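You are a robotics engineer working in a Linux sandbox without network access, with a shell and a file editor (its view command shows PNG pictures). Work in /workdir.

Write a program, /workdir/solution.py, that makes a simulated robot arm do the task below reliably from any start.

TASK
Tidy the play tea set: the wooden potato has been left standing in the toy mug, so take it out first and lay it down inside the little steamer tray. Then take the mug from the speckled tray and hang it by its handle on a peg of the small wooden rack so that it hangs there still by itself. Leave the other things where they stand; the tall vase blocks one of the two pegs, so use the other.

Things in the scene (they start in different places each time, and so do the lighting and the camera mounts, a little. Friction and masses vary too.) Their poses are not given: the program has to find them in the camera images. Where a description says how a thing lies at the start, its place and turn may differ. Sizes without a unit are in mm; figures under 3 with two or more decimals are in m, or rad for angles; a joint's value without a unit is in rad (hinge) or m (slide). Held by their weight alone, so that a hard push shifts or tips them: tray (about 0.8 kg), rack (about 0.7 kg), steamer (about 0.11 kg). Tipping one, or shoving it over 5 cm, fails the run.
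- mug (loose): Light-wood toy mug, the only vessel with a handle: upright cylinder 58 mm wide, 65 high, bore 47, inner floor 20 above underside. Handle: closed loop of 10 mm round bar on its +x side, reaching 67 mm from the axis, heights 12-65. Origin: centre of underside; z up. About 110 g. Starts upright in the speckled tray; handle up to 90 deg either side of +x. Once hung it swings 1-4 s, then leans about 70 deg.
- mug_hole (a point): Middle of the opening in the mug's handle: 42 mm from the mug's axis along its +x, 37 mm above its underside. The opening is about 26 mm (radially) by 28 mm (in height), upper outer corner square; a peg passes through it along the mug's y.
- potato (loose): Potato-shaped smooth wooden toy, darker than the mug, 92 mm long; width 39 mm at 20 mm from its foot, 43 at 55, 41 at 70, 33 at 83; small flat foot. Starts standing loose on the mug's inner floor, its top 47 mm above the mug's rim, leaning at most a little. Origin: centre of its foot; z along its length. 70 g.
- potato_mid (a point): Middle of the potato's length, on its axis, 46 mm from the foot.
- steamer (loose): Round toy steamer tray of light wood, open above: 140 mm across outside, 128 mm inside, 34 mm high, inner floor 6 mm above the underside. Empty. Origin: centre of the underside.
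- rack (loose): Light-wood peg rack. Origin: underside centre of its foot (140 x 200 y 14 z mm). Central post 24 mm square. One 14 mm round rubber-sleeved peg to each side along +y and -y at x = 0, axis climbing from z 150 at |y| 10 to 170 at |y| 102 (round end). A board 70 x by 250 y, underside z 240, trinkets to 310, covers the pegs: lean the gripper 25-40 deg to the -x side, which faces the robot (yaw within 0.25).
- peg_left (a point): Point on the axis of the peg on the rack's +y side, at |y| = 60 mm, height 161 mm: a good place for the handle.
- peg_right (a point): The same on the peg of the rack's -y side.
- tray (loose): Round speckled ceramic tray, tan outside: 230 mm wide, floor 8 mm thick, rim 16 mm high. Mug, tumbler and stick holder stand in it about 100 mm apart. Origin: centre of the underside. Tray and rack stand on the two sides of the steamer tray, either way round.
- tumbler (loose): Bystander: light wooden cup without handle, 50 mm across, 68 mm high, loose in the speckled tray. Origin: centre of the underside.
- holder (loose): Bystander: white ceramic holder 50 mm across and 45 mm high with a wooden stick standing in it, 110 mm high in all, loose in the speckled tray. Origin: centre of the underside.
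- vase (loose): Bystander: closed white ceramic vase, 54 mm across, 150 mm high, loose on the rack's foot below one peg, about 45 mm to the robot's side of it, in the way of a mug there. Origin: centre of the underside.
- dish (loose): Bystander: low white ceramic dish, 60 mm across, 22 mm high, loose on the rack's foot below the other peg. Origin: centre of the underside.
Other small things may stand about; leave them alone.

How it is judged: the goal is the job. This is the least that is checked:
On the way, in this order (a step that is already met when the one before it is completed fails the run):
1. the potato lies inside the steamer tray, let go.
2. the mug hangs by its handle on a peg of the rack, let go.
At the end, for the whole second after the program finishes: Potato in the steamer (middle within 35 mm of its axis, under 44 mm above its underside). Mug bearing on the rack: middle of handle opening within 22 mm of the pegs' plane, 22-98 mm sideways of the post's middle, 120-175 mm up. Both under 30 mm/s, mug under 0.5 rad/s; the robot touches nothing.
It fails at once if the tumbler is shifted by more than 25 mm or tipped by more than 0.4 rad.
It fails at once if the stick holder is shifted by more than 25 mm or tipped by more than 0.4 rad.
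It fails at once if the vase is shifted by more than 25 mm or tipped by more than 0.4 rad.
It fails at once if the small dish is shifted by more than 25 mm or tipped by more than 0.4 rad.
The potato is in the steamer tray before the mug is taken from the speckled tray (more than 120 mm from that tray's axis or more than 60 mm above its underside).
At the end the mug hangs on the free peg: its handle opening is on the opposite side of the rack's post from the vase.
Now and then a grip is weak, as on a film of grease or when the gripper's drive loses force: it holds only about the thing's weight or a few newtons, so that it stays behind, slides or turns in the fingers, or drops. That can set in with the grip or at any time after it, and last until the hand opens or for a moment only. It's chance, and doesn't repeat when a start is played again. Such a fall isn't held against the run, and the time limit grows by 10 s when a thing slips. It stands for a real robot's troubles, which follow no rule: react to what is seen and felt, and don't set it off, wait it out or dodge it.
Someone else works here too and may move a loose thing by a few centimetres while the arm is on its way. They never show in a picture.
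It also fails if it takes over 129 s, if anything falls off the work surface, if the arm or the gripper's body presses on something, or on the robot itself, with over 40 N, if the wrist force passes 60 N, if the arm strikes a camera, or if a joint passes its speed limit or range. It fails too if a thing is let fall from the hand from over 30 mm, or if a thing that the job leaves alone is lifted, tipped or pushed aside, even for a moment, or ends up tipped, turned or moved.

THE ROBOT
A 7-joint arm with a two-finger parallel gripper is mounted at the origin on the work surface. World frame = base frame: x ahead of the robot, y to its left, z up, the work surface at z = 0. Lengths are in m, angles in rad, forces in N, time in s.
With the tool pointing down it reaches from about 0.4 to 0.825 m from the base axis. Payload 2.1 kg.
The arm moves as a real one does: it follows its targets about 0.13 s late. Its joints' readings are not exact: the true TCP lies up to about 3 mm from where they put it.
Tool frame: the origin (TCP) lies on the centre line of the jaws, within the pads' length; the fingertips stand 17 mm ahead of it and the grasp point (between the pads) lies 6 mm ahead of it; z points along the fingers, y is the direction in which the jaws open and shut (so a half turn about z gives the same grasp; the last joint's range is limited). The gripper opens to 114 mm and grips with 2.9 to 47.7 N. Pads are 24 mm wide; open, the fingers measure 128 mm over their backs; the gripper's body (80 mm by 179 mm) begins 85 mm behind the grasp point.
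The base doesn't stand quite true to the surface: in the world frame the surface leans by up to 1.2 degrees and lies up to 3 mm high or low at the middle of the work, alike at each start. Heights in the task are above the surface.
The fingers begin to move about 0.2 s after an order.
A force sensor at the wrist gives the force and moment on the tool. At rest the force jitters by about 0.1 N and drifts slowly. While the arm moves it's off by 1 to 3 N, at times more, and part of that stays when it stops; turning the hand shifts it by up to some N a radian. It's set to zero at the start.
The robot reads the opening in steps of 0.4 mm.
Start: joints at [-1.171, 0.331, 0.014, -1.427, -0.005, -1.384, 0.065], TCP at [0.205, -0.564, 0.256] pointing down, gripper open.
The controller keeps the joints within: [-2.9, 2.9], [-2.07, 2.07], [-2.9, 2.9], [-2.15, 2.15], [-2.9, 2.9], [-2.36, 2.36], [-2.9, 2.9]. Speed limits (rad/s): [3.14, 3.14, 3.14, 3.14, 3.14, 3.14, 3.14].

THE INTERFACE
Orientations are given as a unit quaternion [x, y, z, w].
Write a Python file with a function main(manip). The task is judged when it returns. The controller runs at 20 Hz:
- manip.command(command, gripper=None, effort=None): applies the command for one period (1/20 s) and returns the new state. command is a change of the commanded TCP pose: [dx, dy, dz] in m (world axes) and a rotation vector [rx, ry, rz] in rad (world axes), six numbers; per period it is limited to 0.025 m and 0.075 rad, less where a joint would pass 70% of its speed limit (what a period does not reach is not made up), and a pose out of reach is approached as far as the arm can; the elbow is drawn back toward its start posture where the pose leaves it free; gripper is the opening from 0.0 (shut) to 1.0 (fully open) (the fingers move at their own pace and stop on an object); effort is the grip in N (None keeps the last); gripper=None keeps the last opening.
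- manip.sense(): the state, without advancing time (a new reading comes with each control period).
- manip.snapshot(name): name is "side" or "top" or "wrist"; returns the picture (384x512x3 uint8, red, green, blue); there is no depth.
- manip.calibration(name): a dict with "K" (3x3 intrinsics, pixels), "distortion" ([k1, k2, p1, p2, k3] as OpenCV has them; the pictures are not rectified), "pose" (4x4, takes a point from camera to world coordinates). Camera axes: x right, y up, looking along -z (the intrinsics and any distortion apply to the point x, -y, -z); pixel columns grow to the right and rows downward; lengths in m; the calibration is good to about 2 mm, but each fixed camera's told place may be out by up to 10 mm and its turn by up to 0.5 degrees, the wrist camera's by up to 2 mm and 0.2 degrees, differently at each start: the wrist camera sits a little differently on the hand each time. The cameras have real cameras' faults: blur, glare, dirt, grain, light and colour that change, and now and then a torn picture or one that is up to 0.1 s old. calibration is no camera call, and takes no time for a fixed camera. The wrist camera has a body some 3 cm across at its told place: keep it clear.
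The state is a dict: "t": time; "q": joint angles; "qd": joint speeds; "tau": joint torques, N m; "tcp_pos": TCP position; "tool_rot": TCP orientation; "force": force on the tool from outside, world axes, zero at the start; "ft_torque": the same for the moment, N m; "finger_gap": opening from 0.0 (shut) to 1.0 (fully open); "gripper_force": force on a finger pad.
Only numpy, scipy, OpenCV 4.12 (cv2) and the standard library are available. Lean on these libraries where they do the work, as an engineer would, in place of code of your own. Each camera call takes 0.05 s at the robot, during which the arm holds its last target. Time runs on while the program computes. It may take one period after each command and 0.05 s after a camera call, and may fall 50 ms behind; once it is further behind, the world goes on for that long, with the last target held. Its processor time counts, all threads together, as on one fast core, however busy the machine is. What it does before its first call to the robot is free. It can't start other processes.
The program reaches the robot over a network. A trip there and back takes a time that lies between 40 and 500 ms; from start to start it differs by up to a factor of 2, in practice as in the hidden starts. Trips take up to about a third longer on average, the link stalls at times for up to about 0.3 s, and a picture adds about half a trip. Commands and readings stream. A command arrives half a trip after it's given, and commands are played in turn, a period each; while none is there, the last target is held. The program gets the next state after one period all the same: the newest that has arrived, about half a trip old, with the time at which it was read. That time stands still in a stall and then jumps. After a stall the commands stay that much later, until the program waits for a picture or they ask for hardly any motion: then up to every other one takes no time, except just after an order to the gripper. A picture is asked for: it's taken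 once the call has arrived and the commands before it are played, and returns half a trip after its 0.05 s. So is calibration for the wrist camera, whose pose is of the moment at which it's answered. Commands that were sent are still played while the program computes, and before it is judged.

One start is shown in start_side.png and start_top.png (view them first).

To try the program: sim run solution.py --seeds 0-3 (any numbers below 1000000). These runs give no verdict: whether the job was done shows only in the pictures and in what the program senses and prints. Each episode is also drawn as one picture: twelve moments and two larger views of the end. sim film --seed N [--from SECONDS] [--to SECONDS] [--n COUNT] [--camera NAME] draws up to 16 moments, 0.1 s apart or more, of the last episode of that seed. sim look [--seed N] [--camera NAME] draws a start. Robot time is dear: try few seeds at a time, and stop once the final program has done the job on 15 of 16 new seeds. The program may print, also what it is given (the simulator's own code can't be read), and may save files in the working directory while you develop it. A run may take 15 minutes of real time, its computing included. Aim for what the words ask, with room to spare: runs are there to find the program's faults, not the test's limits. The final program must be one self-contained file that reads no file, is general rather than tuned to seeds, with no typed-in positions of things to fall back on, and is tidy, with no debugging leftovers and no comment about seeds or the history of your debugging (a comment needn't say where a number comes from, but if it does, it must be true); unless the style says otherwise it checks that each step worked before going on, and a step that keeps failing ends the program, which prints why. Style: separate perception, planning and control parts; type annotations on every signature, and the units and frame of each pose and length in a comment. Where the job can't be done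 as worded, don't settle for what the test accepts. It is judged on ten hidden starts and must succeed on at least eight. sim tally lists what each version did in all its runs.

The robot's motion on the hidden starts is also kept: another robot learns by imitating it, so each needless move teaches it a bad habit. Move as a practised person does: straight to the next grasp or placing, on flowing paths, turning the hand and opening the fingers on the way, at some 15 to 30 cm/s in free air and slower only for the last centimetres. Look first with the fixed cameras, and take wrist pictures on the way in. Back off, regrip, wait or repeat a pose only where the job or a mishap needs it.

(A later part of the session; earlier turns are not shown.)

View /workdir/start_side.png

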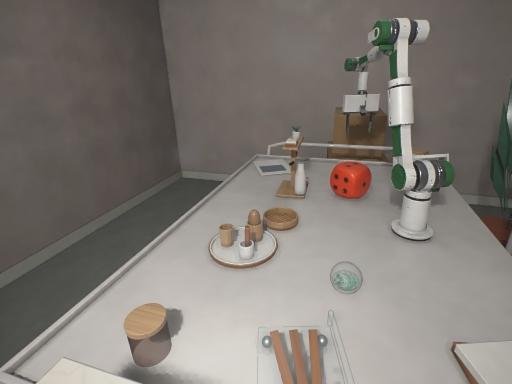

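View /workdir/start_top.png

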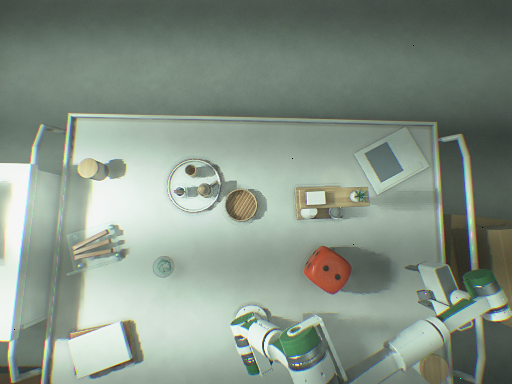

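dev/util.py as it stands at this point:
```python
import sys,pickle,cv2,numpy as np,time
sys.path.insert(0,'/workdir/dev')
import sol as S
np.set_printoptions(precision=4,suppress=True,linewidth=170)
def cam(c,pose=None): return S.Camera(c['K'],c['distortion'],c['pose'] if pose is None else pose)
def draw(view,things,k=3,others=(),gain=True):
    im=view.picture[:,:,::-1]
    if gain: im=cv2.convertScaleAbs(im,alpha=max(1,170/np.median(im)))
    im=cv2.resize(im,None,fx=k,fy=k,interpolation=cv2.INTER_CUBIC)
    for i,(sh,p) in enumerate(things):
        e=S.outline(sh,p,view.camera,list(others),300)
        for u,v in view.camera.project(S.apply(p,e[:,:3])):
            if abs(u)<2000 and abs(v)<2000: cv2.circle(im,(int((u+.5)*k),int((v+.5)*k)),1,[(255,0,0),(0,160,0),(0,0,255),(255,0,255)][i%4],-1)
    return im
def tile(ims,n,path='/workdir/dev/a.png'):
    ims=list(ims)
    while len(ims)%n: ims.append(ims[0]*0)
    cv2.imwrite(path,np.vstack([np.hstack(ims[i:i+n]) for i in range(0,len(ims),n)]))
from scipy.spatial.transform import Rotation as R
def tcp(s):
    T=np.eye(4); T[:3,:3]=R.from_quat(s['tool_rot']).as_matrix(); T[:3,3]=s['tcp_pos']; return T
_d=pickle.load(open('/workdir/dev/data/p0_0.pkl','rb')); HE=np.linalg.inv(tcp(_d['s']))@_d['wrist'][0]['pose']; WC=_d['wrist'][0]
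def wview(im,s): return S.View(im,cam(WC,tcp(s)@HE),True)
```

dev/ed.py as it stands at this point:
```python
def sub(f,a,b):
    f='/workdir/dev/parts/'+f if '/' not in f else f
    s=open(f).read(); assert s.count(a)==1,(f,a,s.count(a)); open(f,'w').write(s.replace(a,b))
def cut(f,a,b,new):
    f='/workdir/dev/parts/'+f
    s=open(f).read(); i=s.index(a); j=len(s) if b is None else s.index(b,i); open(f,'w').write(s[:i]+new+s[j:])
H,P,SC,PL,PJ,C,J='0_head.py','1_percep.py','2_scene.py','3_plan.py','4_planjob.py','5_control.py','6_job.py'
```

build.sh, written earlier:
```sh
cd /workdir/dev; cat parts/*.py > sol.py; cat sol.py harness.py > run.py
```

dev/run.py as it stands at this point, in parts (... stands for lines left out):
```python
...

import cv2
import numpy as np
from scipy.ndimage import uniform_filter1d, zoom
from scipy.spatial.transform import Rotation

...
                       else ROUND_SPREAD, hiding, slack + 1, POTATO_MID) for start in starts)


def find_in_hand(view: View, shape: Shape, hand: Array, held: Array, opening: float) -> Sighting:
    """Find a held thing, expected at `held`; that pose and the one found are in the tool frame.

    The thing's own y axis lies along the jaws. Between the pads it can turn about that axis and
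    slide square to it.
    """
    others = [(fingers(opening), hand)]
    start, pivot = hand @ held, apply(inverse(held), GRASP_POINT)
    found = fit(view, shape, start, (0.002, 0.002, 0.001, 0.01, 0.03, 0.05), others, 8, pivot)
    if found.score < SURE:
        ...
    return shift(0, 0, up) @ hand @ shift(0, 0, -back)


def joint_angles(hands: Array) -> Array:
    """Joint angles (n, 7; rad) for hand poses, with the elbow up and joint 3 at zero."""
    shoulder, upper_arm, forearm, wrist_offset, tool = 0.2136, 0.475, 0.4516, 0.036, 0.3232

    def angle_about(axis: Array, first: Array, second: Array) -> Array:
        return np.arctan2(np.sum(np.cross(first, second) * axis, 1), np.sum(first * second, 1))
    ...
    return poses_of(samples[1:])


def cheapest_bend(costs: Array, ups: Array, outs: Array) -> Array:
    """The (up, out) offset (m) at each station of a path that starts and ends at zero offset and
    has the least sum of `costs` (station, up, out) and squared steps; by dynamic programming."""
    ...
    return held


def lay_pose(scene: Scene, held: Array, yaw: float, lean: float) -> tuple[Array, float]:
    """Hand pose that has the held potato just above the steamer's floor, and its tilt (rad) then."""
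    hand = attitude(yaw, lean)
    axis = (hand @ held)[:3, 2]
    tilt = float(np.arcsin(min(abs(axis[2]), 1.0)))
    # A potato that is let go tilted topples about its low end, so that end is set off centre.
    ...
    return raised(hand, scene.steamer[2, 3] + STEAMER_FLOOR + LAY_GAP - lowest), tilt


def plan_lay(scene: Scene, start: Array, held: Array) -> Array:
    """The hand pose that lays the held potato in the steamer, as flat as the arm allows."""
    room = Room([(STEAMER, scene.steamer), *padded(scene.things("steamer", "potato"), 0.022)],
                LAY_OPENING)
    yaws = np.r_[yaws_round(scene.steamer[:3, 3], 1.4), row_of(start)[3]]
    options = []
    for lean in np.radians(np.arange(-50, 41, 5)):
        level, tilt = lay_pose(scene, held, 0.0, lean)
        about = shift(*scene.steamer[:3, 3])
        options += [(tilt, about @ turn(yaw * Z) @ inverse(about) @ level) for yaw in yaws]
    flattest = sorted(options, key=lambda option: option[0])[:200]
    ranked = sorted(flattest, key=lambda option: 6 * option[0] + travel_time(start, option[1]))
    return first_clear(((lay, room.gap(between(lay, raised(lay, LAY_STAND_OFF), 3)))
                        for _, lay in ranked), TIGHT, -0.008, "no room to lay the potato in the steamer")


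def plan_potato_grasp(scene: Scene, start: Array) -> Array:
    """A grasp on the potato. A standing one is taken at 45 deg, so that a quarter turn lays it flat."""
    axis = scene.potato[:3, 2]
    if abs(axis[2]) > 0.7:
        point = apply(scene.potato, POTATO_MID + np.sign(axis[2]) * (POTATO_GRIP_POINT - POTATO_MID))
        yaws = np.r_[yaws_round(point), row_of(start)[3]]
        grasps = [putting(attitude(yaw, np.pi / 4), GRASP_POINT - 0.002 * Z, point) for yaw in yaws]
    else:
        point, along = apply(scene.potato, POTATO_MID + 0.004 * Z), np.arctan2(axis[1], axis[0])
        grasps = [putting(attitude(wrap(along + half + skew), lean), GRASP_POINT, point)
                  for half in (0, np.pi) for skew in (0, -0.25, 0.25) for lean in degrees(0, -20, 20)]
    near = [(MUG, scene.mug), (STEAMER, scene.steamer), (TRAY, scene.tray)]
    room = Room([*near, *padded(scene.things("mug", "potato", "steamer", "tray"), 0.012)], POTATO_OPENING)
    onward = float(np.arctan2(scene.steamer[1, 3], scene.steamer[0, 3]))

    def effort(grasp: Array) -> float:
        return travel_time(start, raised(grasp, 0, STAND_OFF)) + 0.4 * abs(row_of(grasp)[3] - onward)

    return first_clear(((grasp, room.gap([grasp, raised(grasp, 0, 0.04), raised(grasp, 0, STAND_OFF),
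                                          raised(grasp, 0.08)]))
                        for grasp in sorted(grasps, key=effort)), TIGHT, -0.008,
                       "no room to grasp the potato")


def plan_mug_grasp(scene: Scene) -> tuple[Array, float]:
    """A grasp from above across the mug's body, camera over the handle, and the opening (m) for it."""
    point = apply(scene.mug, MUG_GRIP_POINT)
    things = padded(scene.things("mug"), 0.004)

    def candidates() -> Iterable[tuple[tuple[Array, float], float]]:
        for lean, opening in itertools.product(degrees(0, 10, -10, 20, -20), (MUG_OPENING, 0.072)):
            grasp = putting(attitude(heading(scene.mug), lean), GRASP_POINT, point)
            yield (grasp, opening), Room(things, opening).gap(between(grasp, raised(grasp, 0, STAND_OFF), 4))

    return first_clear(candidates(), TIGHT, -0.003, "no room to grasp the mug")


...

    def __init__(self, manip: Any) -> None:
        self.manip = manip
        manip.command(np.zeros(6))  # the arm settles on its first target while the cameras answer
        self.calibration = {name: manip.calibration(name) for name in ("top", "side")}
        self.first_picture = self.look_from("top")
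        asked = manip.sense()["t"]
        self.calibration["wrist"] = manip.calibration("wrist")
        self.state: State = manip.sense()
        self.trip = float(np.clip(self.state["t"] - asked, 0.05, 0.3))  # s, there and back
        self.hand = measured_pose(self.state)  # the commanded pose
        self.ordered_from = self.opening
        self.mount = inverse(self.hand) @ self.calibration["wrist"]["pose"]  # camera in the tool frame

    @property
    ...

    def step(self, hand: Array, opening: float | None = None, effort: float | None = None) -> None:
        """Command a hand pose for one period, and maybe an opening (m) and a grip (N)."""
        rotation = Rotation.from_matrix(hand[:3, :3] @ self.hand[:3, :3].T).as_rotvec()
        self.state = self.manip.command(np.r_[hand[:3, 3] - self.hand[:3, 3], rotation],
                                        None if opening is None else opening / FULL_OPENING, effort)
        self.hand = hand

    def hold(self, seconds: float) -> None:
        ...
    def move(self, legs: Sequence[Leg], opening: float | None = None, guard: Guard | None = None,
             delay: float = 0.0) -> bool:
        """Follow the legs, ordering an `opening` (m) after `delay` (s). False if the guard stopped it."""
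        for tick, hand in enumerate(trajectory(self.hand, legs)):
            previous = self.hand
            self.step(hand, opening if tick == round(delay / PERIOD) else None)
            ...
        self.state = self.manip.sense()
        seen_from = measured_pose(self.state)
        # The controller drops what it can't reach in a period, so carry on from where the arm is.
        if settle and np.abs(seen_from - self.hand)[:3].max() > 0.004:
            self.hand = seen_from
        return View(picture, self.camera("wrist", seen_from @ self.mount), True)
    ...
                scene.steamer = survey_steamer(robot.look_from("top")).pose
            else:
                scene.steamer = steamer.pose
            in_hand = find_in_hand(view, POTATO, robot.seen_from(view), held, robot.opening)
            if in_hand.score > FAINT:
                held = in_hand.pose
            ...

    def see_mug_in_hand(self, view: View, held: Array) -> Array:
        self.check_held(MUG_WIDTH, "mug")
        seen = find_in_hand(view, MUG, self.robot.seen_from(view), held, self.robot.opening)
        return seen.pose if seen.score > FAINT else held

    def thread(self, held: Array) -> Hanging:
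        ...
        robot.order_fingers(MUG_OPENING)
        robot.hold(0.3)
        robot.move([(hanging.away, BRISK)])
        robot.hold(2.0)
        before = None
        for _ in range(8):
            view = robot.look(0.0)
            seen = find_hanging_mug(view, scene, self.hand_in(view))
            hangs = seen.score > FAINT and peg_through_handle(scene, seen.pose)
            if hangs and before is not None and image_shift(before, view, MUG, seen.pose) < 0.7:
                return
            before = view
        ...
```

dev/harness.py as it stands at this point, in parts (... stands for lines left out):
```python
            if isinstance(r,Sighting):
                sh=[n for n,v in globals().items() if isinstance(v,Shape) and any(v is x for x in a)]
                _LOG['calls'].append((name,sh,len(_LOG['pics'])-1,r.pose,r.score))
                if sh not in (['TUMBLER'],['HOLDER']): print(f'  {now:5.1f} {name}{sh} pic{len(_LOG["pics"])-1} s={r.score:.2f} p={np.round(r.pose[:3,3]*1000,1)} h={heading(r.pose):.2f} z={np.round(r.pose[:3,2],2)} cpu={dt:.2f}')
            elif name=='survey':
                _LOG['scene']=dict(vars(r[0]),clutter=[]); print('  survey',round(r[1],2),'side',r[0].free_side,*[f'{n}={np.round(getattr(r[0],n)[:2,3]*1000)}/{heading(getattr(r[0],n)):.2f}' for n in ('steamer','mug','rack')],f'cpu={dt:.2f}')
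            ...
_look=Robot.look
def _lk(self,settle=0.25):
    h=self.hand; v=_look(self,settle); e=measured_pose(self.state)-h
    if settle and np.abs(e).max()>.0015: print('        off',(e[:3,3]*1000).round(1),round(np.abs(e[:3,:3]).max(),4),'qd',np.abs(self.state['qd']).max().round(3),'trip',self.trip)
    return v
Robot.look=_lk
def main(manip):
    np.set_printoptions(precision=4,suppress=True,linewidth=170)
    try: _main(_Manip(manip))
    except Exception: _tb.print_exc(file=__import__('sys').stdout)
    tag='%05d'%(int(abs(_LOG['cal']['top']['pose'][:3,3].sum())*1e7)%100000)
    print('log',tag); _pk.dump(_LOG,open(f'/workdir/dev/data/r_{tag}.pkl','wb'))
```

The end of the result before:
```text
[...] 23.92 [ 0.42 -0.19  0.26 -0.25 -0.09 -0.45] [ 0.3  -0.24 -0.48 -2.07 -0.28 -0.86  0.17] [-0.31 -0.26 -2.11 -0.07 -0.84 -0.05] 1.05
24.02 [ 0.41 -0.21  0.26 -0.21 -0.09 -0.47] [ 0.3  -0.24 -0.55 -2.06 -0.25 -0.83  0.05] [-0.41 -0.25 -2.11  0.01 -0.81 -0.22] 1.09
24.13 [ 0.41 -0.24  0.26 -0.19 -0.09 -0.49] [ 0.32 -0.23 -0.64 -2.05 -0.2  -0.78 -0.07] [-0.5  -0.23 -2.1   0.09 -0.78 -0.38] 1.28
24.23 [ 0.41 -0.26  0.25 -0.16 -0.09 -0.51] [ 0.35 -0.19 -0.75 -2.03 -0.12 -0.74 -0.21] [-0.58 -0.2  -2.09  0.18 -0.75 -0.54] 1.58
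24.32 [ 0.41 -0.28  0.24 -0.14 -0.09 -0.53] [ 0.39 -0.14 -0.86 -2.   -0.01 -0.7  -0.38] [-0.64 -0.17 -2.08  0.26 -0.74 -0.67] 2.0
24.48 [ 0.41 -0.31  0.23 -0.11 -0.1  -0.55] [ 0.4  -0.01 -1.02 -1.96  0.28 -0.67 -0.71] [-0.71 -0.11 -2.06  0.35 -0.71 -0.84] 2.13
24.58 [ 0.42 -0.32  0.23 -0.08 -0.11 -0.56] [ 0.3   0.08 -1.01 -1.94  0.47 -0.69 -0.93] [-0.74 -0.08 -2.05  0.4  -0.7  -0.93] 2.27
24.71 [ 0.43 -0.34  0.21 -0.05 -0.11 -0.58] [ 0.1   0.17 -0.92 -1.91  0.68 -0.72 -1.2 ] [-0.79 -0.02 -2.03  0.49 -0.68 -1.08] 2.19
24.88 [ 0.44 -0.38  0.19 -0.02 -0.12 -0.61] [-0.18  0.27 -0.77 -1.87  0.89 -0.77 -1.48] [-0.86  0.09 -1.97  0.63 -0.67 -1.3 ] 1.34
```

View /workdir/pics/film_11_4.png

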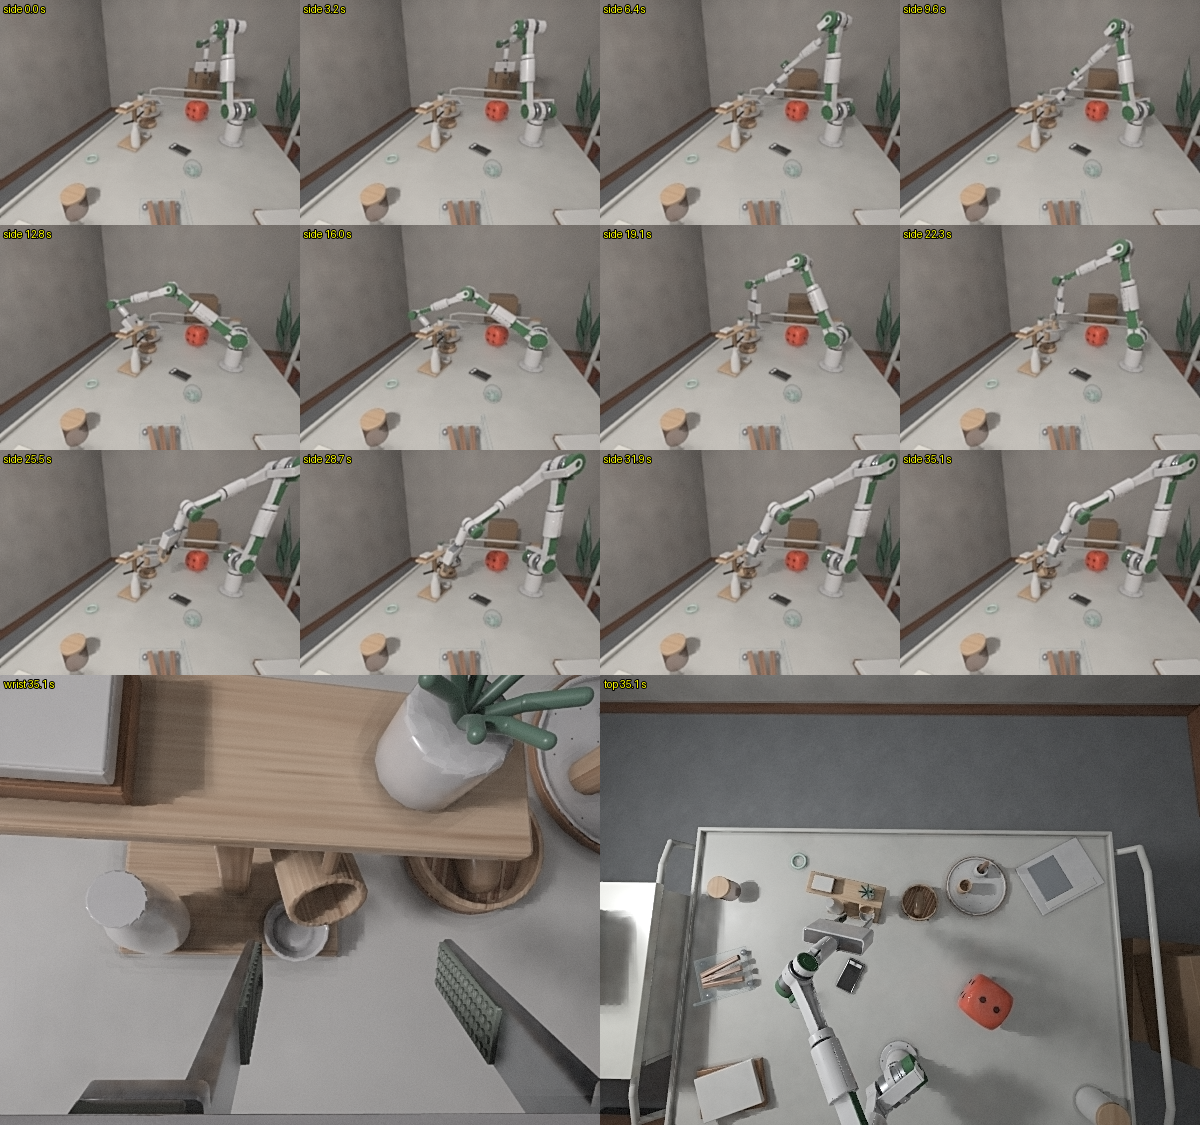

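```bash
cd /workdir; cat > dev/t17.py <<'E'
from util import *
import cv2
OFF=np.array([[0,0,0],[0,.0664,.2136],[0,0,0],[0,-.0674,.475],[0,0,0],[0,-.036,.4516],[0,0,0],[0,0,.3232]]); AX=np.array([[0,0,1],[0,1,0],[0,0,1],[0,-1,0],[0,0,1],[0,-1,0],[0,0,1.]])
def fk(q):
    r=np.eye(3);p=np.zeros(3);A=[];P=[]
    for o,a,x in zip(OFF,AX,q):
        p=p+r@o; A.append(r@a);P.append(p); r=r@cv2.Rodrigues(a*x)[0]
    p=p+r@OFF[7]; A=np.array(A); return p,r*[-1,-1,1],np.hstack([np.cross(A,p-np.array(P)),A]).T
Q0=np.array([-1.171,0.331,0.014,-1.427,-0.005,-1.384,0.065]); print(fk(Q0)[:2])
def emu(cmds,al,w,lam):
    q=Q0.copy(); out=[]; sp=[]
    for c in cmds:
        p,r,J=fk(q); Ji=J.T@np.linalg.inv(J@J.T+lam*np.eye(6)); d=Ji@c+(np.eye(7)-Ji@J)@(al*w*(Q0-q))
        pt=p+c[:3]; rt=cv2.Rodrigues(c[3:])[0]@r
        p2,r2,J=fk(q+d); d=d+np.linalg.pinv(J)@np.r_[pt-p2,cv2.Rodrigues(rt@r2.T)[0].ravel()]
        sp.append(np.abs(d).max()*20); d*=min(1,.11/np.abs(d).max()); q=q+d; out.append(q)
    return np.array(out),np.array(sp)
D=[pickle.load(open(f'dev/data/r_{t}.pkl','rb'))['states'] for t in('99075','41073','39295','75347')]
for al,w in [(a,[0,0,1,0,0,0,0]) for a in(.03,.04,.05,.06,.08,.1)]+[(.05,[0,1,1,1,0,0,0]),(.05,[0,0,1,0,1,0,0]),(.05,[0,1,1,1,1,1,0])]:
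    e=[];mx=[]
    for ST in D:
        E,sp=emu([x[1] for x in ST],al,np.array(w),1e-6); Q=np.array([x[0]['q'] for x in ST])
        e.append(np.mean([np.linalg.norm(E[max(0,i-25):i+1]-Q[i],axis=1).min() for i in range(len(Q))])); mx.append(sp.max())
    print(al,w,np.round(e,3),np.round(mx,2))
E
python3 dev/t17.py
```

```text
(array([ 0.2049, -0.5641,  0.2553]), array([[ 0.3419, -0.9397, -0.0005],
       [-0.9397, -0.3419,  0.0002],
       [-0.0004,  0.0004, -1.    ]]))
0.03 [0, 0, 1, 0, 0, 0, 0] [0.087 0.166 0.125 0.117] [3.13 1.94 1.52 1.52]
0.04 [0, 0, 1, 0, 0, 0, 0] [0.086 0.13  0.119 0.123] [2.74 1.89 1.53 1.52]
0.05 [0, 0, 1, 0, 0, 0, 0] [0.092 0.12  0.115 0.128] [2.54 1.85 1.53 1.52]
0.06 [0, 0, 1, 0, 0, 0, 0] [0.098 0.121 0.113 0.136] [2.41 1.83 1.53 1.52]
0.08 [0, 0, 1, 0, 0, 0, 0] [0.116 0.135 0.11  0.151] [2.25 1.8  1.54 1.52]
0.1 [0, 0, 1, 0, 0, 0, 0] [0.133 0.147 0.108 0.164] [2.14 1.78 1.54 1.52]
0.05 [0, 1, 1, 1, 0, 0, 0] [0.079 0.097 0.062 0.132] [2.62 1.78 1.54 1.52]
0.05 [0, 0, 1, 0, 1, 0, 0] [0.198 0.09  0.144 0.185] [2.47 1.86 1.52 1.51]
0.05 [0, 1, 1, 1, 1, 1, 0] [0.102 0.075 0.035 0.118] [2.59 1.79 1.53 1.52]
/workdir/dev/t17.py:16: RuntimeWarning: divide by zero encountered in scalar divide
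  sp.append(np.abs(d).max()*20); d*=min(1,.11/np.abs(d).max()); q=q+d; out.append(q)
```

```bash
cd /workdir; python3 - <<'E'
src=open('dev/t17.py').read().split("for al,w in")[0].replace("from util import *","import sys; sys.path.insert(0,'dev')\nfrom util import *").replace(".11/np.abs(d).max()",".11/(1e-9+np.abs(d).max())")
exec(src)
from scipy.optimize import least_squares
# local regression: null-space displacement between states vs (q0-q)
A=[];b=[];rows=[]
for ST in D:
    Q=np.array([x[0]['q'] for x in ST]); t=np.array([x[0]['t'] for x in ST])
    for i in range(0,len(Q)-6,3):
        dt=np.diff(t[i:i+7])
        if dt.max()>.13 or dt.min()<=0 or np.abs(Q[i+6]-Q[i]).max()<.004: continue
        q=Q[i+3]; n=np.linalg.svd(fk(q)[2])[2][-1]; n*=np.sign(n[2])
        A.append(n*(Q0-q)); b.append(n@(Q[i+6]-Q[i])/(t[i+6]-t[i])*.05); rows.append(q)
A=np.array(A);b=np.array(b); r=least_squares(lambda w:A@w-b,np.zeros(7),loss='soft_l1',f_scale=.0005); print(r.x,np.median(np.abs(r.fun)),np.median(np.abs(b)))
for w in (r.x,np.array([0,1,1,1,1,1,1])*.05,np.array([0,0,1,0,0,0,0])*.05,np.ones(7)*.05):
    e=[];mx=[]
    for ST in D:
        E,sp=emu([x[1] for x in ST],1,w,1e-6); Q=np.array([x[0]['q'] for x in ST])
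        e.append(np.mean([np.linalg.norm(E[max(0,i-25):i+1]-Q[i],axis=1).min() for i in range(len(Q))])); mx.append(sp.max())
    print(w,np.round(e,3),np.round(mx,2))
E
```

```text
(array([ 0.2049, -0.5641,  0.2553]), array([[ 0.3419, -0.9397, -0.0005],
       [-0.9397, -0.3419,  0.0002],
       [-0.0004,  0.0004, -1.    ]]))
[-0.001   0.0388  0.0238  0.0215  0.0249  0.0238 -0.0009] 0.0005776343438900372 0.002713793804300752
[-0.001   0.0388  0.0238  0.0215  0.0249  0.0238 -0.0009] [0.043 0.134 0.05  0.058] [3.3  1.89 1.52 1.51]
[0.   0.05 0.05 0.05 0.05 0.05 0.05] [0.252 0.341 0.242 0.185] [3.71 1.92 1.52 1.57]
[0.   0.   0.05 0.   0.   0.   0.  ] [0.092 0.12  0.115 0.128] [2.54 1.85 1.53 1.52]
[0.05 0.05 0.05 0.05 0.05 0.05 0.05] [0.716 2.387 0.712 0.619] [1.61 1.74 1.51 1.69]
```

```bash
cd /workdir/dev; python3 - <<'E'
from ed import *
sub(H,'from scipy.ndimage import uniform_filter1d, zoom','from scipy.ndimage import maximum_filter1d, uniform_filter1d, zoom')
sub(PL,'''def joint_angles(hands''','''START_JOINTS = np.array([-1.171, 0.331, 0.014, -1.427, -0.005, -1.384, 0.065])
# The arm, fitted to its own readings: each joint's axis and place (m) in the frame of the one
# before, and the TCP's place in the last.
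AXES = np.array([Z, Y, Z, -Y, Z, -Y, Z])
LINKS = np.array([(0, 0, 0), (0, 0.0664, 0.2136), (0, 0, 0), (0, -0.0674, 0.475), (0, 0, 0),
                  (0, -0.036, 0.4516), (0, 0, 0), (0, 0, 0.3232)])
POSTURE_PULL = 0.025 * np.array([0, 1, 1, 1, 1, 1, 0])  # per period, of the way back to the start


def forward(q: Array) -> tuple[Array, Array]:
    """The hand's pose at joint angles (rad), and the 6x7 Jacobian there (world axes)."""
    rotation, place, axes, places = np.eye(3), np.zeros(3), [], []
    for link, axis, angle in zip(LINKS, AXES, q):
        place = place + rotation @ link
        axes.append(rotation @ axis)
        places.append(place)
        rotation = rotation @ cv2.Rodrigues(axis * angle)[0]
    hand = shift(*(place + rotation @ LINKS[7]))
    hand[:3, :3] = rotation * [-1, -1, 1]
    return hand, np.hstack([np.cross(axes, hand[:3, 3] - places), axes]).T


def twist(start: Array, end: Array) -> Array:
    """The shift (m) and rotation vector (rad), in world axes, from one pose to another."""
    return np.r_[end[:3, 3] - start[:3, 3], Rotation.from_matrix(end[:3, :3] @ start[:3, :3].T).as_rotvec()]


def joint_speeds(q: Array, hands: Array) -> Array:
    """The fastest joint's speed (rad/s) at each pose after the first, as the controller would
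    drive the arm from joint angles `q`: least joint motion, and a pull toward the start posture."""
    speeds = []
    for hand in hands:
        pose, jacobian = forward(q)
        pull = POSTURE_PULL * (START_JOINTS - q)
        step = pull + np.linalg.lstsq(jacobian, twist(pose, hand) - jacobian @ pull, rcond=1e-3)[0]
        speeds.append(np.abs(step).max() / PERIOD)
        q = q + step
    return np.array(speeds[1:])


def joint_angles(hands''')
sub(PL,"    shoulder, upper_arm, forearm, wrist_offset, tool = 0.2136, 0.475, 0.4516, 0.036, 0.3232\n","    shoulder, upper_arm, forearm, tool = LINKS[[1, 3, 5, 7], 2]\n    wrist_offset = -LINKS[5, 1]\n")
sub(PL,'''def cheapest_bend(''','''def paced(q: Array, start: Array, hands: Array) -> Array:
    """The poses, slowed down wherever the controller would drop motion to spare a joint."""
    rows = rows_of(np.array([start, *hands]))
    for _ in range(4):
        speeds = joint_speeds(q, poses_of(rows))
        if speeds.max() < 1.15 * JOINT_RATE:
            break
        stretch = uniform_filter1d(maximum_filter1d(np.clip(speeds / JOINT_RATE, 1, 1.6), 17), 9)
        times = np.r_[0, np.cumsum(stretch)]
        ticks = np.linspace(0, times[-1], int(np.ceil(times[-1])) + 1)
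        rows = np.column_stack([np.interp(ticks, times, column) for column in rows.T])
    return poses_of(rows[1:])


def cheapest_bend(''')
sub(C,"        manip.command(np.zeros(6))  # the arm settles on its first target while the cameras answer\n","")
sub(C,'''        self.hand = measured_pose(self.state)  # the commanded pose
''','''        self.hand = forward(START_JOINTS)[0]  # the commanded pose
''')
sub(C,'self.mount = inverse(self.hand) @ self.calibration["wrist"]["pose"]  # camera in the tool frame','self.mount = inverse(measured_pose(self.state)) @ self.calibration["wrist"]["pose"]  # tool frame')
cut(C,'        rotation = Rotation.from_matrix(hand','        self.hand = hand','''        self.state = self.manip.command(twist(self.hand, hand),
                                        None if opening is None else opening / FULL_OPENING, effort)
''')
sub(C,"enumerate(trajectory(self.hand, legs))","enumerate(paced(self.state[\"q\"], self.hand, trajectory(self.hand, legs)))")
sub(C,"np.abs(seen_from - self.hand)[:3].max() > 0.004","np.linalg.norm((seen_from - self.hand)[:3, 3]) > 0.006")
# hysteresis
cut(PJ,'def plan_lay','def plan_mug_grasp','''def plan_lay(scene: Scene, start: Array, held: Array) -> Array:
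    """The hand pose that lays the held potato in the steamer, as flat as the arm allows."""
    room = Room([(STEAMER, scene.steamer), *padded(scene.things("steamer", "potato"), 0.018)], LAY_OPENING)
    about = shift(*scene.steamer[:3, 3])
    yaws = np.r_[yaws_round(scene.steamer[:3, 3], 1.4), row_of(start)[3]]
    turns = np.array([about @ turn(yaw * Z) @ inverse(about) for yaw in yaws])
    levels, tilts = zip(*(lay_pose(scene, held, lean) for lean in np.radians(np.arange(-50, 41, 5))))
    lays = np.vstack([turns @ level for level in levels])
    steps = rows_of(lays) - row_of(start) + [0, 0, LAY_STAND_OFF, 0, 0, 0]
    costs = 8 * np.maximum(np.repeat(tilts, len(yaws)), 0.07) + row_time(steps) + 0.1 * np.abs(steps[:, 3:]).sum(1)

    def candidates() -> Iterable[tuple[Array, float]]:
        for k in np.argsort(costs)[:200]:
            # A hand that is already turned right keeps its turn even if there is less room.
            bonus = 0.002 if np.abs(steps[k, 3:]).max() < 0.02 else 0.0
            yield lays[k], room.gap(between(lays[k], raised(lays[k], LAY_STAND_OFF), 3)) + bonus

    return first_clear(candidates(), TIGHT, -0.008, "no room to lay the potato in the steamer")


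def plan_potato_grasp(scene: Scene, start: Array) -> Array:
    """A grasp on the potato. A standing one is taken at 45 deg, so that a quarter turn lays it flat."""
    axis = scene.potato[:3, 2]
    if abs(axis[2]) > 0.7:
        point = apply(scene.potato, POTATO_MID + np.sign(axis[2]) * (POTATO_GRIP_POINT - POTATO_MID))
        yaws = np.r_[yaws_round(point), row_of(start)[3]]
        grasps = [putting(attitude(yaw, np.pi / 4), GRASP_POINT - 0.002 * Z, point) for yaw in yaws]
    else:
        point, along = apply(scene.potato, POTATO_MID + 0.004 * Z), np.arctan2(axis[1], axis[0])
        grasps = [putting(attitude(wrap(along + half + skew), lean), GRASP_POINT, point)
                  for half in (0, np.pi) for skew in (0, -0.25, 0.25) for lean in degrees(0, -20, 20)]
    near = [(MUG, scene.mug), (STEAMER, scene.steamer), (TRAY, scene.tray)]
    room = Room([*near, *padded(scene.things("mug", "potato", "steamer", "tray"), 0.012)], POTATO_OPENING)
    onward = float(np.arctan2(scene.steamer[1, 3], scene.steamer[0, 3]))

    def turn_to(grasp: Array) -> float:
        return float(np.linalg.norm((row_of(grasp) - row_of(start))[3:]))

    def effort(grasp: Array) -> float:
        return (travel_time(start, raised(grasp, 0, STAND_OFF)) + 0.4 * abs(row_of(grasp)[3] - onward)
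                - (turn_to(grasp) < 0.02))

    def candidates() -> Iterable[tuple[Array, float]]:
        for grasp in sorted(grasps, key=effort):
            way = [*between(grasp, raised(grasp, 0, STAND_OFF), 4), raised(grasp, 0.07)]
            yield grasp, room.gap(way) + (0.006 if turn_to(grasp) < 0.02 else 0.0)

    return first_clear(candidates(), TIGHT, -0.008, "no room to grasp the potato")


''')
sub(PJ,"held: Array, yaw: float, lean: float) -> tuple[Array, float]:\n    \"\"\"Hand pose that has","held: Array, lean: float) -> tuple[Array, float]:\n    \"\"\"Hand pose, at zero yaw, that has")
sub(PJ,"hand = attitude(yaw, lean)\n    axis","hand = attitude(0.0, lean)\n    axis")
sub(SC,"held: Array, opening: float) -> Sighting:","held: Array, others: Sequence[Placed]) -> Sighting:")
sub(SC,"    others = [(fingers(opening), hand)]\n","")
sub(J,"find_in_hand(view, POTATO, robot.seen_from(view), held, robot.opening)","find_in_hand(view, POTATO, robot.seen_from(view), held, self.hand_in(view))")
sub(J,"find_in_hand(view, MUG, self.robot.seen_from(view), held, self.robot.opening)","find_in_hand(view, MUG, self.robot.seen_from(view), held,\n                            [*self.hand_in(view), (RACK, self.scene.rack)])")
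sub(J,"        robot.hold(2.0)\n","        robot.settle(2.0)\n")
sub(J,"seen.pose) < 0.7","seen.pose) < 0.8")
sub('/workdir/dev/harness.py',"Robot.look=_lk\n","""Robot.look=_lk
_aw=Robot.await_fingers
def _af(self):
    g=_aw(self); print('        grip',round(g*1000,1),round(self.state['gripper_force'],1),'off',((measured_pose(self.state)-self.hand)[:3,3]*1000).round(1)); return g
Robot.await_fingers=_af
""")
sub('/workdir/dev/harness.py',"{name}{sh} pic{len(_LOG[\"pics\"])-1} s={r.score:.2f} p={np.round(r.pose[:3,3]*1000,1)} h={heading(r.pose):.2f} z={np.round(r.pose[:3,2],2)} cpu={dt:.2f}')","{name[5:]}{\"\".join(sh)} #{len(_LOG[\"pics\"])-1} s={r.score:.2f} p={np.round(r.pose[:3,3]*1000).astype(int)} h={heading(r.pose):.2f}'+(f' z={np.round(r.pose[:3,2],2)}' if abs(r.pose[2,2])<.995 else '')+(f' cpu={dt:.1f}' if dt>.25 else ''))")
sub('/workdir/dev/harness.py',"np.abs(e).max()>.0015: print('        off',(e[:3,3]*1000).round(1),round(np.abs(e[:3,:3]).max(),4),'qd',np.abs(self.state['qd']).max().round(3),'trip',self.trip)","np.abs(e[:3,3]).max()>.002: print('        off',(e[:3,3]*1000).round(1))")
E
sh build.sh; cd ..; export OPENBLAS_NUM_THREADS=1; for k in 0 1 2 3; do python3 dev/t_plan.py $k 4 > /tmp/p$k & done; wait; cat /tmp/p? | grep FAIL;  sim run dev/run.py --seeds 6-11; sim tally | tail -2
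```

```text
20 [ 0.56 -0.19] 1 gy1.4 28/3.7s/g48/z26/r0.02 ly1.4/40 13/1.8s/g25/z18/r0.17 mug0,0.082 1/1.2s/g24/z15/r0.32 hang[ 15. -25.] view[-10.  -0.   9.][15.  0. -6.] 15/2.0s/g30/z26/r0.04 FAIL no free path for the arm cpu0.9
45 [0.56 0.2 ] 1 gy0.6 1/2.1s/g42/z25/r0.31 ly0.4/45 14/1.9s/g25/z21/r0.44 mug0,0.082 11/1.6s/g28/z17/r0.52 hang[  8. -25.] view[-4.  3. -0.][  0. -12.  -6.] FAIL no free path for the arm cpu1.2
57 [0.53 0.17] -1 gy-0.0 1/2.2s/g50/z25/r0.00 ly-0.0/45 14/2.1s/g25/z17/r0.12 mug0,0.082 1/1.4s/g27/z14/r0.38 FAIL the free peg is out of the arm's reach cpu0.2
seed 6: ran (35.81 s, 1.64 s of it while the program computed)
  peaks (forces smoothed over 0.04 s; joint_speed as a share of its limit): {'wrist_N': 4.61, 'joint_speed': 0.54}
  printed:
      survey 0.42 side 1 steamer=[558.  83.]/0.00 mug=[652. -61.]/-1.15 rack=[609. 282.]/-0.07 cpu=1.27
        0.0 vase_evidence -0.25
        4.6 roundTRAY #1 s=0.67 p=[ 677 -114   -5] h=0.00
        4.6 mugFULL_MUG_BODY #1 s=0.47 p=[654 -58   4] h=-1.14
        4.6 potato_in_mug #1 s=0.59 p=[654 -58  24] h=-1.14
            lay [-37.   0.  40.] cpu=0.10
            grip 41.5 19.9 off [0.3 0.2 0.3]
       11.4 roundSTEAMER #2 s=0.60 p=[560  93  -2] h=0.00
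       11.4 in_handPOTATO #2 s=0.47 p=[-48  -1  56] h=-0.00 z=[ 0.68  0.   -0.73]
            lay [-37.   0.  40.] cpu=0.04
       14.6 loose_potato #3 s=0.57 p=[518 123  26] h=-0.09 z=[ 0.81 -0.59  0.02]
       17.1 mugMUG_BODY #4 s=0.59 p=[657 -54   4] h=-1.14
            hang [-15. -32.] cpu=0.02
            grip 58.6 25.0 off [-0.5  0.1 -0.4]
       22.9 in_handMUG #5 s=0.47 p=[ 5 -1 55] h=0.00
       22.9 rack #5 s=0.46 p=[610 302   1] h=-0.05
       22.9 vase_evidence -0.43
            hang [ -8. -32.] cpu=0.02
       27.0 in_handMUG #6 s=0.61 p=[ 5 -1 54] h=-0.00
       29.1 hanging_mug #7 s=0.59 p=[627 246  96] h=0.17 z=[-0.88 -0.14  0.46]
       29.1 hanging_mug #8 s=0.57 p=[628 247  97] h=0.17 z=[-0.89 -0.15  0.44]
       29.1 image_shift 0.34
    The potato lies in the steamer and the mug hangs still on the free peg.
    log 27022
seed 7: ran (37.25 s, 1.67 s of it while the program computed)
  peaks (forces smoothed over 0.04 s; joint_speed as a share of its limit): {'wrist_N': 2.03, 'joint_speed': 0.43}
  printed:
      survey 0.56 side 1 steamer=[478.  16.]/0.00 mug=[629. 258.]/1.42 rack=[ 551. -246.]/-0.12 cpu=1.49
        0.0 vase_evidence 0.36
        5.7 roundTRAY #1 s=0.66 p=[573 246   0] h=0.00
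        5.7 mugFULL_MUG_BODY #1 s=0.71 p=[629 263   8] h=1.38
        5.7 potato_in_mug #1 s=0.64 p=[628 263  28] h=1.38
            lay [14. -0. 45.] cpu=0.03
            grip 41.9 19.9 off [ 0.6 -0.8  0.2]
       12.0 roundSTEAMER #2 s=0.68 p=[478  24  -3] h=0.00
       12.0 in_handPOTATO #2 s=0.57 p=[-48  -2  55] h=0.00 z=[ 0.69 -0.   -0.73]
            lay [14. -0. 45.] cpu=0.01
       15.2 loose_potato #3 s=0.53 p=[427   8  21] h=0.45 z=[0.97 0.24 0.07]
       18.0 mugMUG_BODY #4 s=0.65 p=[628 264   8] h=1.39
            hang [  8. -25.] cpu=0.02
            grip 58.6 25.0 off [-0.7 -0.4 -0.5]
       24.1 in_handMUG #5 s=0.68 p=[ 6 -2 55] h=0.00
       24.1 rack #5 s=0.62 p=[ 553 -242   -6] h=-0.14
       24.1 vase_evidence 0.46
            hang [  8. -25.] cpu=0.02
       28.7 in_handMUG #6 s=0.62 p=[ 6 -2 55] h=0.00
       30.8 hanging_mug #7 s=0.73 p=[ 576 -195   89] h=-0.51 z=[-0.79  0.38  0.49]
       30.8 hanging_mug #8 s=0.71 p=[ 578 -196   90] h=-0.49 z=[-0.81  0.38  0.45]
       30.8 image_shift 0.21
    The potato lies in the steamer and the mug hangs still on the free peg.
    log 36050
seed 8: ran (34.13 s, 1.89 s of it while the program computed)
  peaks (forces smoothed over 0.04 s; joint_speed as a share of its limit): {'wrist_N': 2.77, 'joint_speed': 0.45}; upsets: ['steamer was moved 16 mm at 10.0 s']
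  printed:
      survey 0.53 side 1 steamer=[485. -10.]/0.00 mug=[ 622. -223.]/-0.67 rack=[556. 206.]/0.14 cpu=1.19
        0.0 vase_evidence -0.27
        4.2 roundTRAY #1 s=0.63 p=[ 570 -211   -5] h=0.00
        4.2 mugFULL_MUG_BODY #1 s=0.53 p=[ 622 -214    2] h=-0.64
        4.2 potato_in_mug #1 s=0.56 p=[ 622 -214   22] h=-0.64
            lay [-53.  -0.  40.] cpu=0.02
            grip 41.5 19.8 off [ 0.1 -0.1  0.4]
       10.3 roundSTEAMER #2 s=0.62 p=[494  15  -2] h=0.00
       10.3 in_handPOTATO #2 s=0.42 p=[-48  -3  56] h=0.00 z=[ 0.7  -0.   -0.72]
            lay [-53.   0.  40.] cpu=0.03
       13.4 loose_potato #3 s=0.55 p=[464  60  24] h=-0.65 z=[ 0.63 -0.77  0.02]
       15.9 mugMUG_BODY #4 s=0.71 p=[ 624 -215    2] h=-0.65
            hang [ -8. -25.] cpu=0.03
            grip 58.6 25.0 off [-0.4  0.2  0.1]
       21.4 in_handMUG #5 s=0.58 p=[ 1 -2 56] h=0.00
       21.4 rack #5 s=0.70 p=[552 216   0] h=0.15
       21.4 vase_evidence -0.46
            hang [ -8. -25.] cpu=0.03
       26.2 in_handMUG #6 s=0.61 p=[ 1 -2 56] h=0.00
       28.3 hanging_mug #7 s=0.64 p=[577 170  95] h=0.67 z=[-0.74 -0.53  0.41]
       28.3 hanging_mug #8 s=0.66 p=[579 171  95] h=0.49 z=[-0.79 -0.47  0.4 ]
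       28.3 image_shift 0.07
    The potato lies in the steamer and the mug hangs still on the free peg.
    log 26477
seed 9: ran (68.07 s, 7.61 s of it while the program computed)
  peaks (forces smoothed over 0.04 s; joint_speed as a share of its limit): {'wrist_N': 4.47, 'joint_speed': 0.51}; upsets: ['steamer was moved 22 mm at 10.9 s']
  printed:
      survey 0.34 side 1 steamer=[443.  24.]/0.00 mug=[608. 257.]/-0.01 rack=[ 545. -278.]/0.13 cpu=1.10
        0.0 vase_evidence -0.12
        0.0 side_vase_evidence 0.04
        5.6 roundTRAY #2 s=0.70 p=[542 230   0] h=0.00
        5.6 mugFULL_MUG_BODY #2 s=0.61 p=[594 258   8] h=-0.03
        5.6 potato_in_mug #2 s=0.58 p=[594 258  28] h=-0.03
            lay [-22.   0.  45.] cpu=0.01
            grip 41.5 19.9 off [0.3 0.2 0.4]
            off [0.6 3.1 0.8]
       11.2 roundSTEAMER #3 s=0.64 p=[416  18  -2] h=0.00
       11.2 in_handPOTATO #3 s=0.55 p=[-48  -1  56] h=0.00 z=[ 0.69 -0.   -0.72]
            lay [-22.   0.  45.] cpu=0.01
       13.8 loose_potato #4 s=0.48 p=[364  39  21] h=-0.22 z=[ 0.92 -0.38  0.06]
       16.4 mugMUG_BODY #5 s=0.64 p=[596 258   8] h=0.01
            hang [ -8. -40.] cpu=0.02
            grip 58.6 25.0 off [-0.4 -0.3 -0.1]
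       24.8 in_handMUG #6 s=0.33 p=[-29   2  52] h=0.22 z=[ 0.58 -0.02 -0.82] cpu=0.4
       24.8 rack #6 s=0.62 p=[ 534 -281   -7] h=0.15
       24.8 vase_evidence -0.25
            hang [ -8. -40.] cpu=0.02
       28.4 in_handMUG #7 s=0.57 p=[-29   1  51] h=0.39 z=[ 0.56 -0.03 -0.83]
       30.2 hanging_mug #8 s=0.10 p=[ 569 -304   87] h=-0.60 z=[-0.94 -0.1   0.31]
       30.2 hanging_mug #9 s=0.10 p=[ 569 -304   87] h=-0.60 z=[-0.94 -0.1   0.33]
       30.2 hanging_mug #10 s=0.10 p=[ 569 -304   87] h=-0.61 z=[-0.94 -0.09  0.33]
       30.2 hanging_mug #11 s=0.10 p=[ 569 -304   87] h=-0.63 z=[-0.95 -0.1   0.31]
       30.2 hanging_mug #12 s=0.10 p=[ 568 -304   87] h=-0.48 z=[-0.93 -0.1   0.35]
       30.2 hanging_mug #13 s=0.09 p=[ 569 -304   87] h=-0.67 z=[-0.94 -0.1   0.31]
       30.2 hanging_mug #14 s=0.10 p=[ 569 -304   87] h=-0.59 z=[-0.94 -0.1   0.33]
       30.2 hanging_mug #15 s=0.09 p=[ 569 -303   88] h=-0.65 z=[-0.94 -0.13  0.31]
    Try 1 to hang the mug: the mug is not seen to hang still on the peg.
       38.3 mugMUG_BODY #16 s=0.23 p=[ 495 -271    8] h=0.48 cpu=1.5
       38.3 mugMUG_BODY #17 s=0.43 p=[410  45   5] h=-0.36 cpu=1.2
       42.8 mugMUG_BODY #18 s=0.25 p=[457   3   4] h=-2.93 cpu=1.3
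       42.8 mugMUG_BODY #19 s=0.24 p=[457   2   4] h=-2.94 cpu=1.2
    Try 2 to hang the mug: the mug does not stand where it did.
       46.3 mugMUG_BODY #20 s=0.41 p=[457  31   4] h=2.81 cpu=1.6
       46.3 mugMUG_BODY #21 s=0.46 p=[ 659 -422   -9] h=-1.00 cpu=0.9
       51.7 mugMUG_BODY #22 s=0.62 p=[ 654 -418   -9] h=-1.06
            hang [ -8. -40.] cpu=0.02
            grip 58.6 25.0 off [-0.1  0.  -0.8]
       57.6 in_handMUG #23 s=0.60 p=[13 -1 53] h=-0.00 z=[-0.16  0.   -0.99]
       57.6 rack #23 s=0.44 p=[ 532 -248   -6] h=0.21 cpu=0.3
       57.6 vase_evidence -0.42
            hang [ -8. -40.] cpu=0.02
       61.5 in_handMUG #24 s=0.55 p=[14 -1 53] h=-0.00 z=[-0.16  0.01 -0.99]
       63.4 hanging_mug #25 s=0.64 p=[ 564 -302   89] h=0.32 z=[-0.85 -0.26  0.46]
       63.4 hanging_mug #26 s=0.63 p=[ 564 -302   89] h=0.32 z=[-0.85 -0.26  0.46]
       63.4 image_shift 0.04
    The potato lies in the steamer and the mug hangs still on the free peg.
    log 60491
seed 10: ran (33.45 s, 1.57 s of it while the program computed)
  peaks (forces smoothed over 0.04 s; joint_speed as a share of its limit): {'wrist_N': 3.84, 'joint_speed': 0.5}
  printed:
      survey 0.54 side 1 steamer=[619. -36.]/0.00 mug=[ 608. -220.]/-0.46 rack=[608. 186.]/-0.19 cpu=1.40
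        0.0 vase_evidence -0.10
        0.0 side_vase_evidence -0.52
        4.4 roundTRAY #2 s=0.67 p=[ 651 -256   -7] h=0.00
        4.4 mugFULL_MUG_BODY #2 s=0.68 p=[ 609 -220    2] h=-0.47
        4.4 potato_in_mug #2 s=0.64 p=[ 610 -220   22] h=-0.47
            lay [ 3.  0. 45.] cpu=0.01
            grip 41.5 20.0 off [ 0.3 -0.1  0.4]
       10.7 roundSTEAMER #3 s=0.66 p=[621 -30  -4] h=0.00
       10.7 in_handPOTATO #3 s=0.62 p=[-49  -3  55] h=0.00 z=[ 0.69 -0.   -0.72]
            lay [ 3.  0. 45.] cpu=0.01
       13.5 loose_potato #4 s=0.55 p=[565 -39  19] h=0.45 z=[0.99 0.1  0.04]
       15.9 mugMUG_BODY #5 s=0.68 p=[ 612 -216    2] h=-0.46
            hang [ -8. -25.] cpu=0.02
            grip 58.6 25.0 off [-0.4 -0.1 -0.4]
       21.4 in_handMUG #6 s=0.62 p=[ 4 -3 56] h=0.00
       21.4 rack #6 s=0.53 p=[605 197  -2] h=-0.17
       21.4 vase_evidence -0.09
            hang [ -8. -25.] cpu=0.02
       25.3 in_handMUG #7 s=0.71 p=[ 5 -4 56] h=0.00
       27.4 hanging_mug #8 s=0.68 p=[622 145  95] h=0.17 z=[-0.92 -0.15  0.37]
       27.4 hanging_mug #9 s=0.68 p=[615 144  93] h=-0.05 z=[-0.87 -0.17  0.46]
       27.4 image_shift 0.25
    The potato lies in the steamer and the mug hangs still on the free peg.
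    log 07209
seed 11: ran (33.59 s, 1.84 s of it while the program computed)
  peaks (forces smoothed over 0.04 s; joint_speed as a share of its limit): {'wrist_N': 2.73, 'joint_speed': 0.61}
  printed:
      survey 0.42 side 1 steamer=[444. -41.]/0.00 mug=[ 482. -177.]/0.00 rack=[572. 252.]/-0.24 cpu=1.23
        0.0 vase_evidence 0.39
        3.5 roundTRAY #1 s=0.74 p=[ 503 -238   -6] h=0.00
        3.5 mugFULL_MUG_BODY #1 s=0.61 p=[ 491 -181    3] h=0.04
        3.5 potato_in_mug #1 s=0.54 p=[ 491 -181   23] h=0.04
            lay [18.  0. 45.] cpu=0.02
            grip 41.9 19.9 off [-0.2  0.4 -0.1]
        9.9 roundSTEAMER #2 s=0.65 p=[452 -37  -3] h=0.00
        9.9 in_handPOTATO #2 s=0.60 p=[-48  -1  55] h=0.00 z=[ 0.69  0.   -0.73]
            lay [18.  0. 45.] cpu=0.01
       12.7 loose_potato #3 s=0.61 p=[399 -53  22] h=0.72 z=[0.95 0.31 0.03]
       15.0 mugMUG_BODY #4 s=0.57 p=[ 491 -178    3] h=0.05
            hang [  8. -40.] cpu=0.02
            grip 58.6 25.0 off [0.4 0.1 0.3]
       22.4 in_handMUG #5 s=0.60 p=[ 4 -1 56] h=-0.00
       22.4 rack #5 s=0.57 p=[580 262   0] h=-0.24
       22.4 vase_evidence 0.51
            hang [  8. -40.] cpu=0.02
       26.1 in_handMUG #6 s=0.57 p=[ 4 -1 56] h=-0.00
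       28.2 hanging_mug #7 s=0.63 p=[614 309  94] h=-0.35 z=[-0.85  0.28  0.45]
       28.2 hanging_mug #8 s=0.64 p=[613 310  94] h=-0.36 z=[-0.84  0.28  0.47]
       28.2 image_shift 0.08
    The potato lies in the steamer and the mug hangs still on the free peg.
    log 35541
seed 6 drawn, picture: /workdir/pics/film_17_6.png
seed 7 drawn, picture: /workdir/pics/film_17_7.png
seed 8 drawn, picture: /workdir/pics/film_17_8.png
seed 9 drawn, picture: /workdir/pics/film_17_9.png
seed 10 drawn, picture: /workdir/pics/film_17_10.png
seed 11 drawn, picture: /workdir/pics/film_17_11.png
6 run
version 6, dev/run.py: 6 runs, on seeds 6-11; peak wrist force 5 N, highest fall 42 mm, largest shift of a thing to be left alone 36 mm
The program as it stands hasn't run.
```

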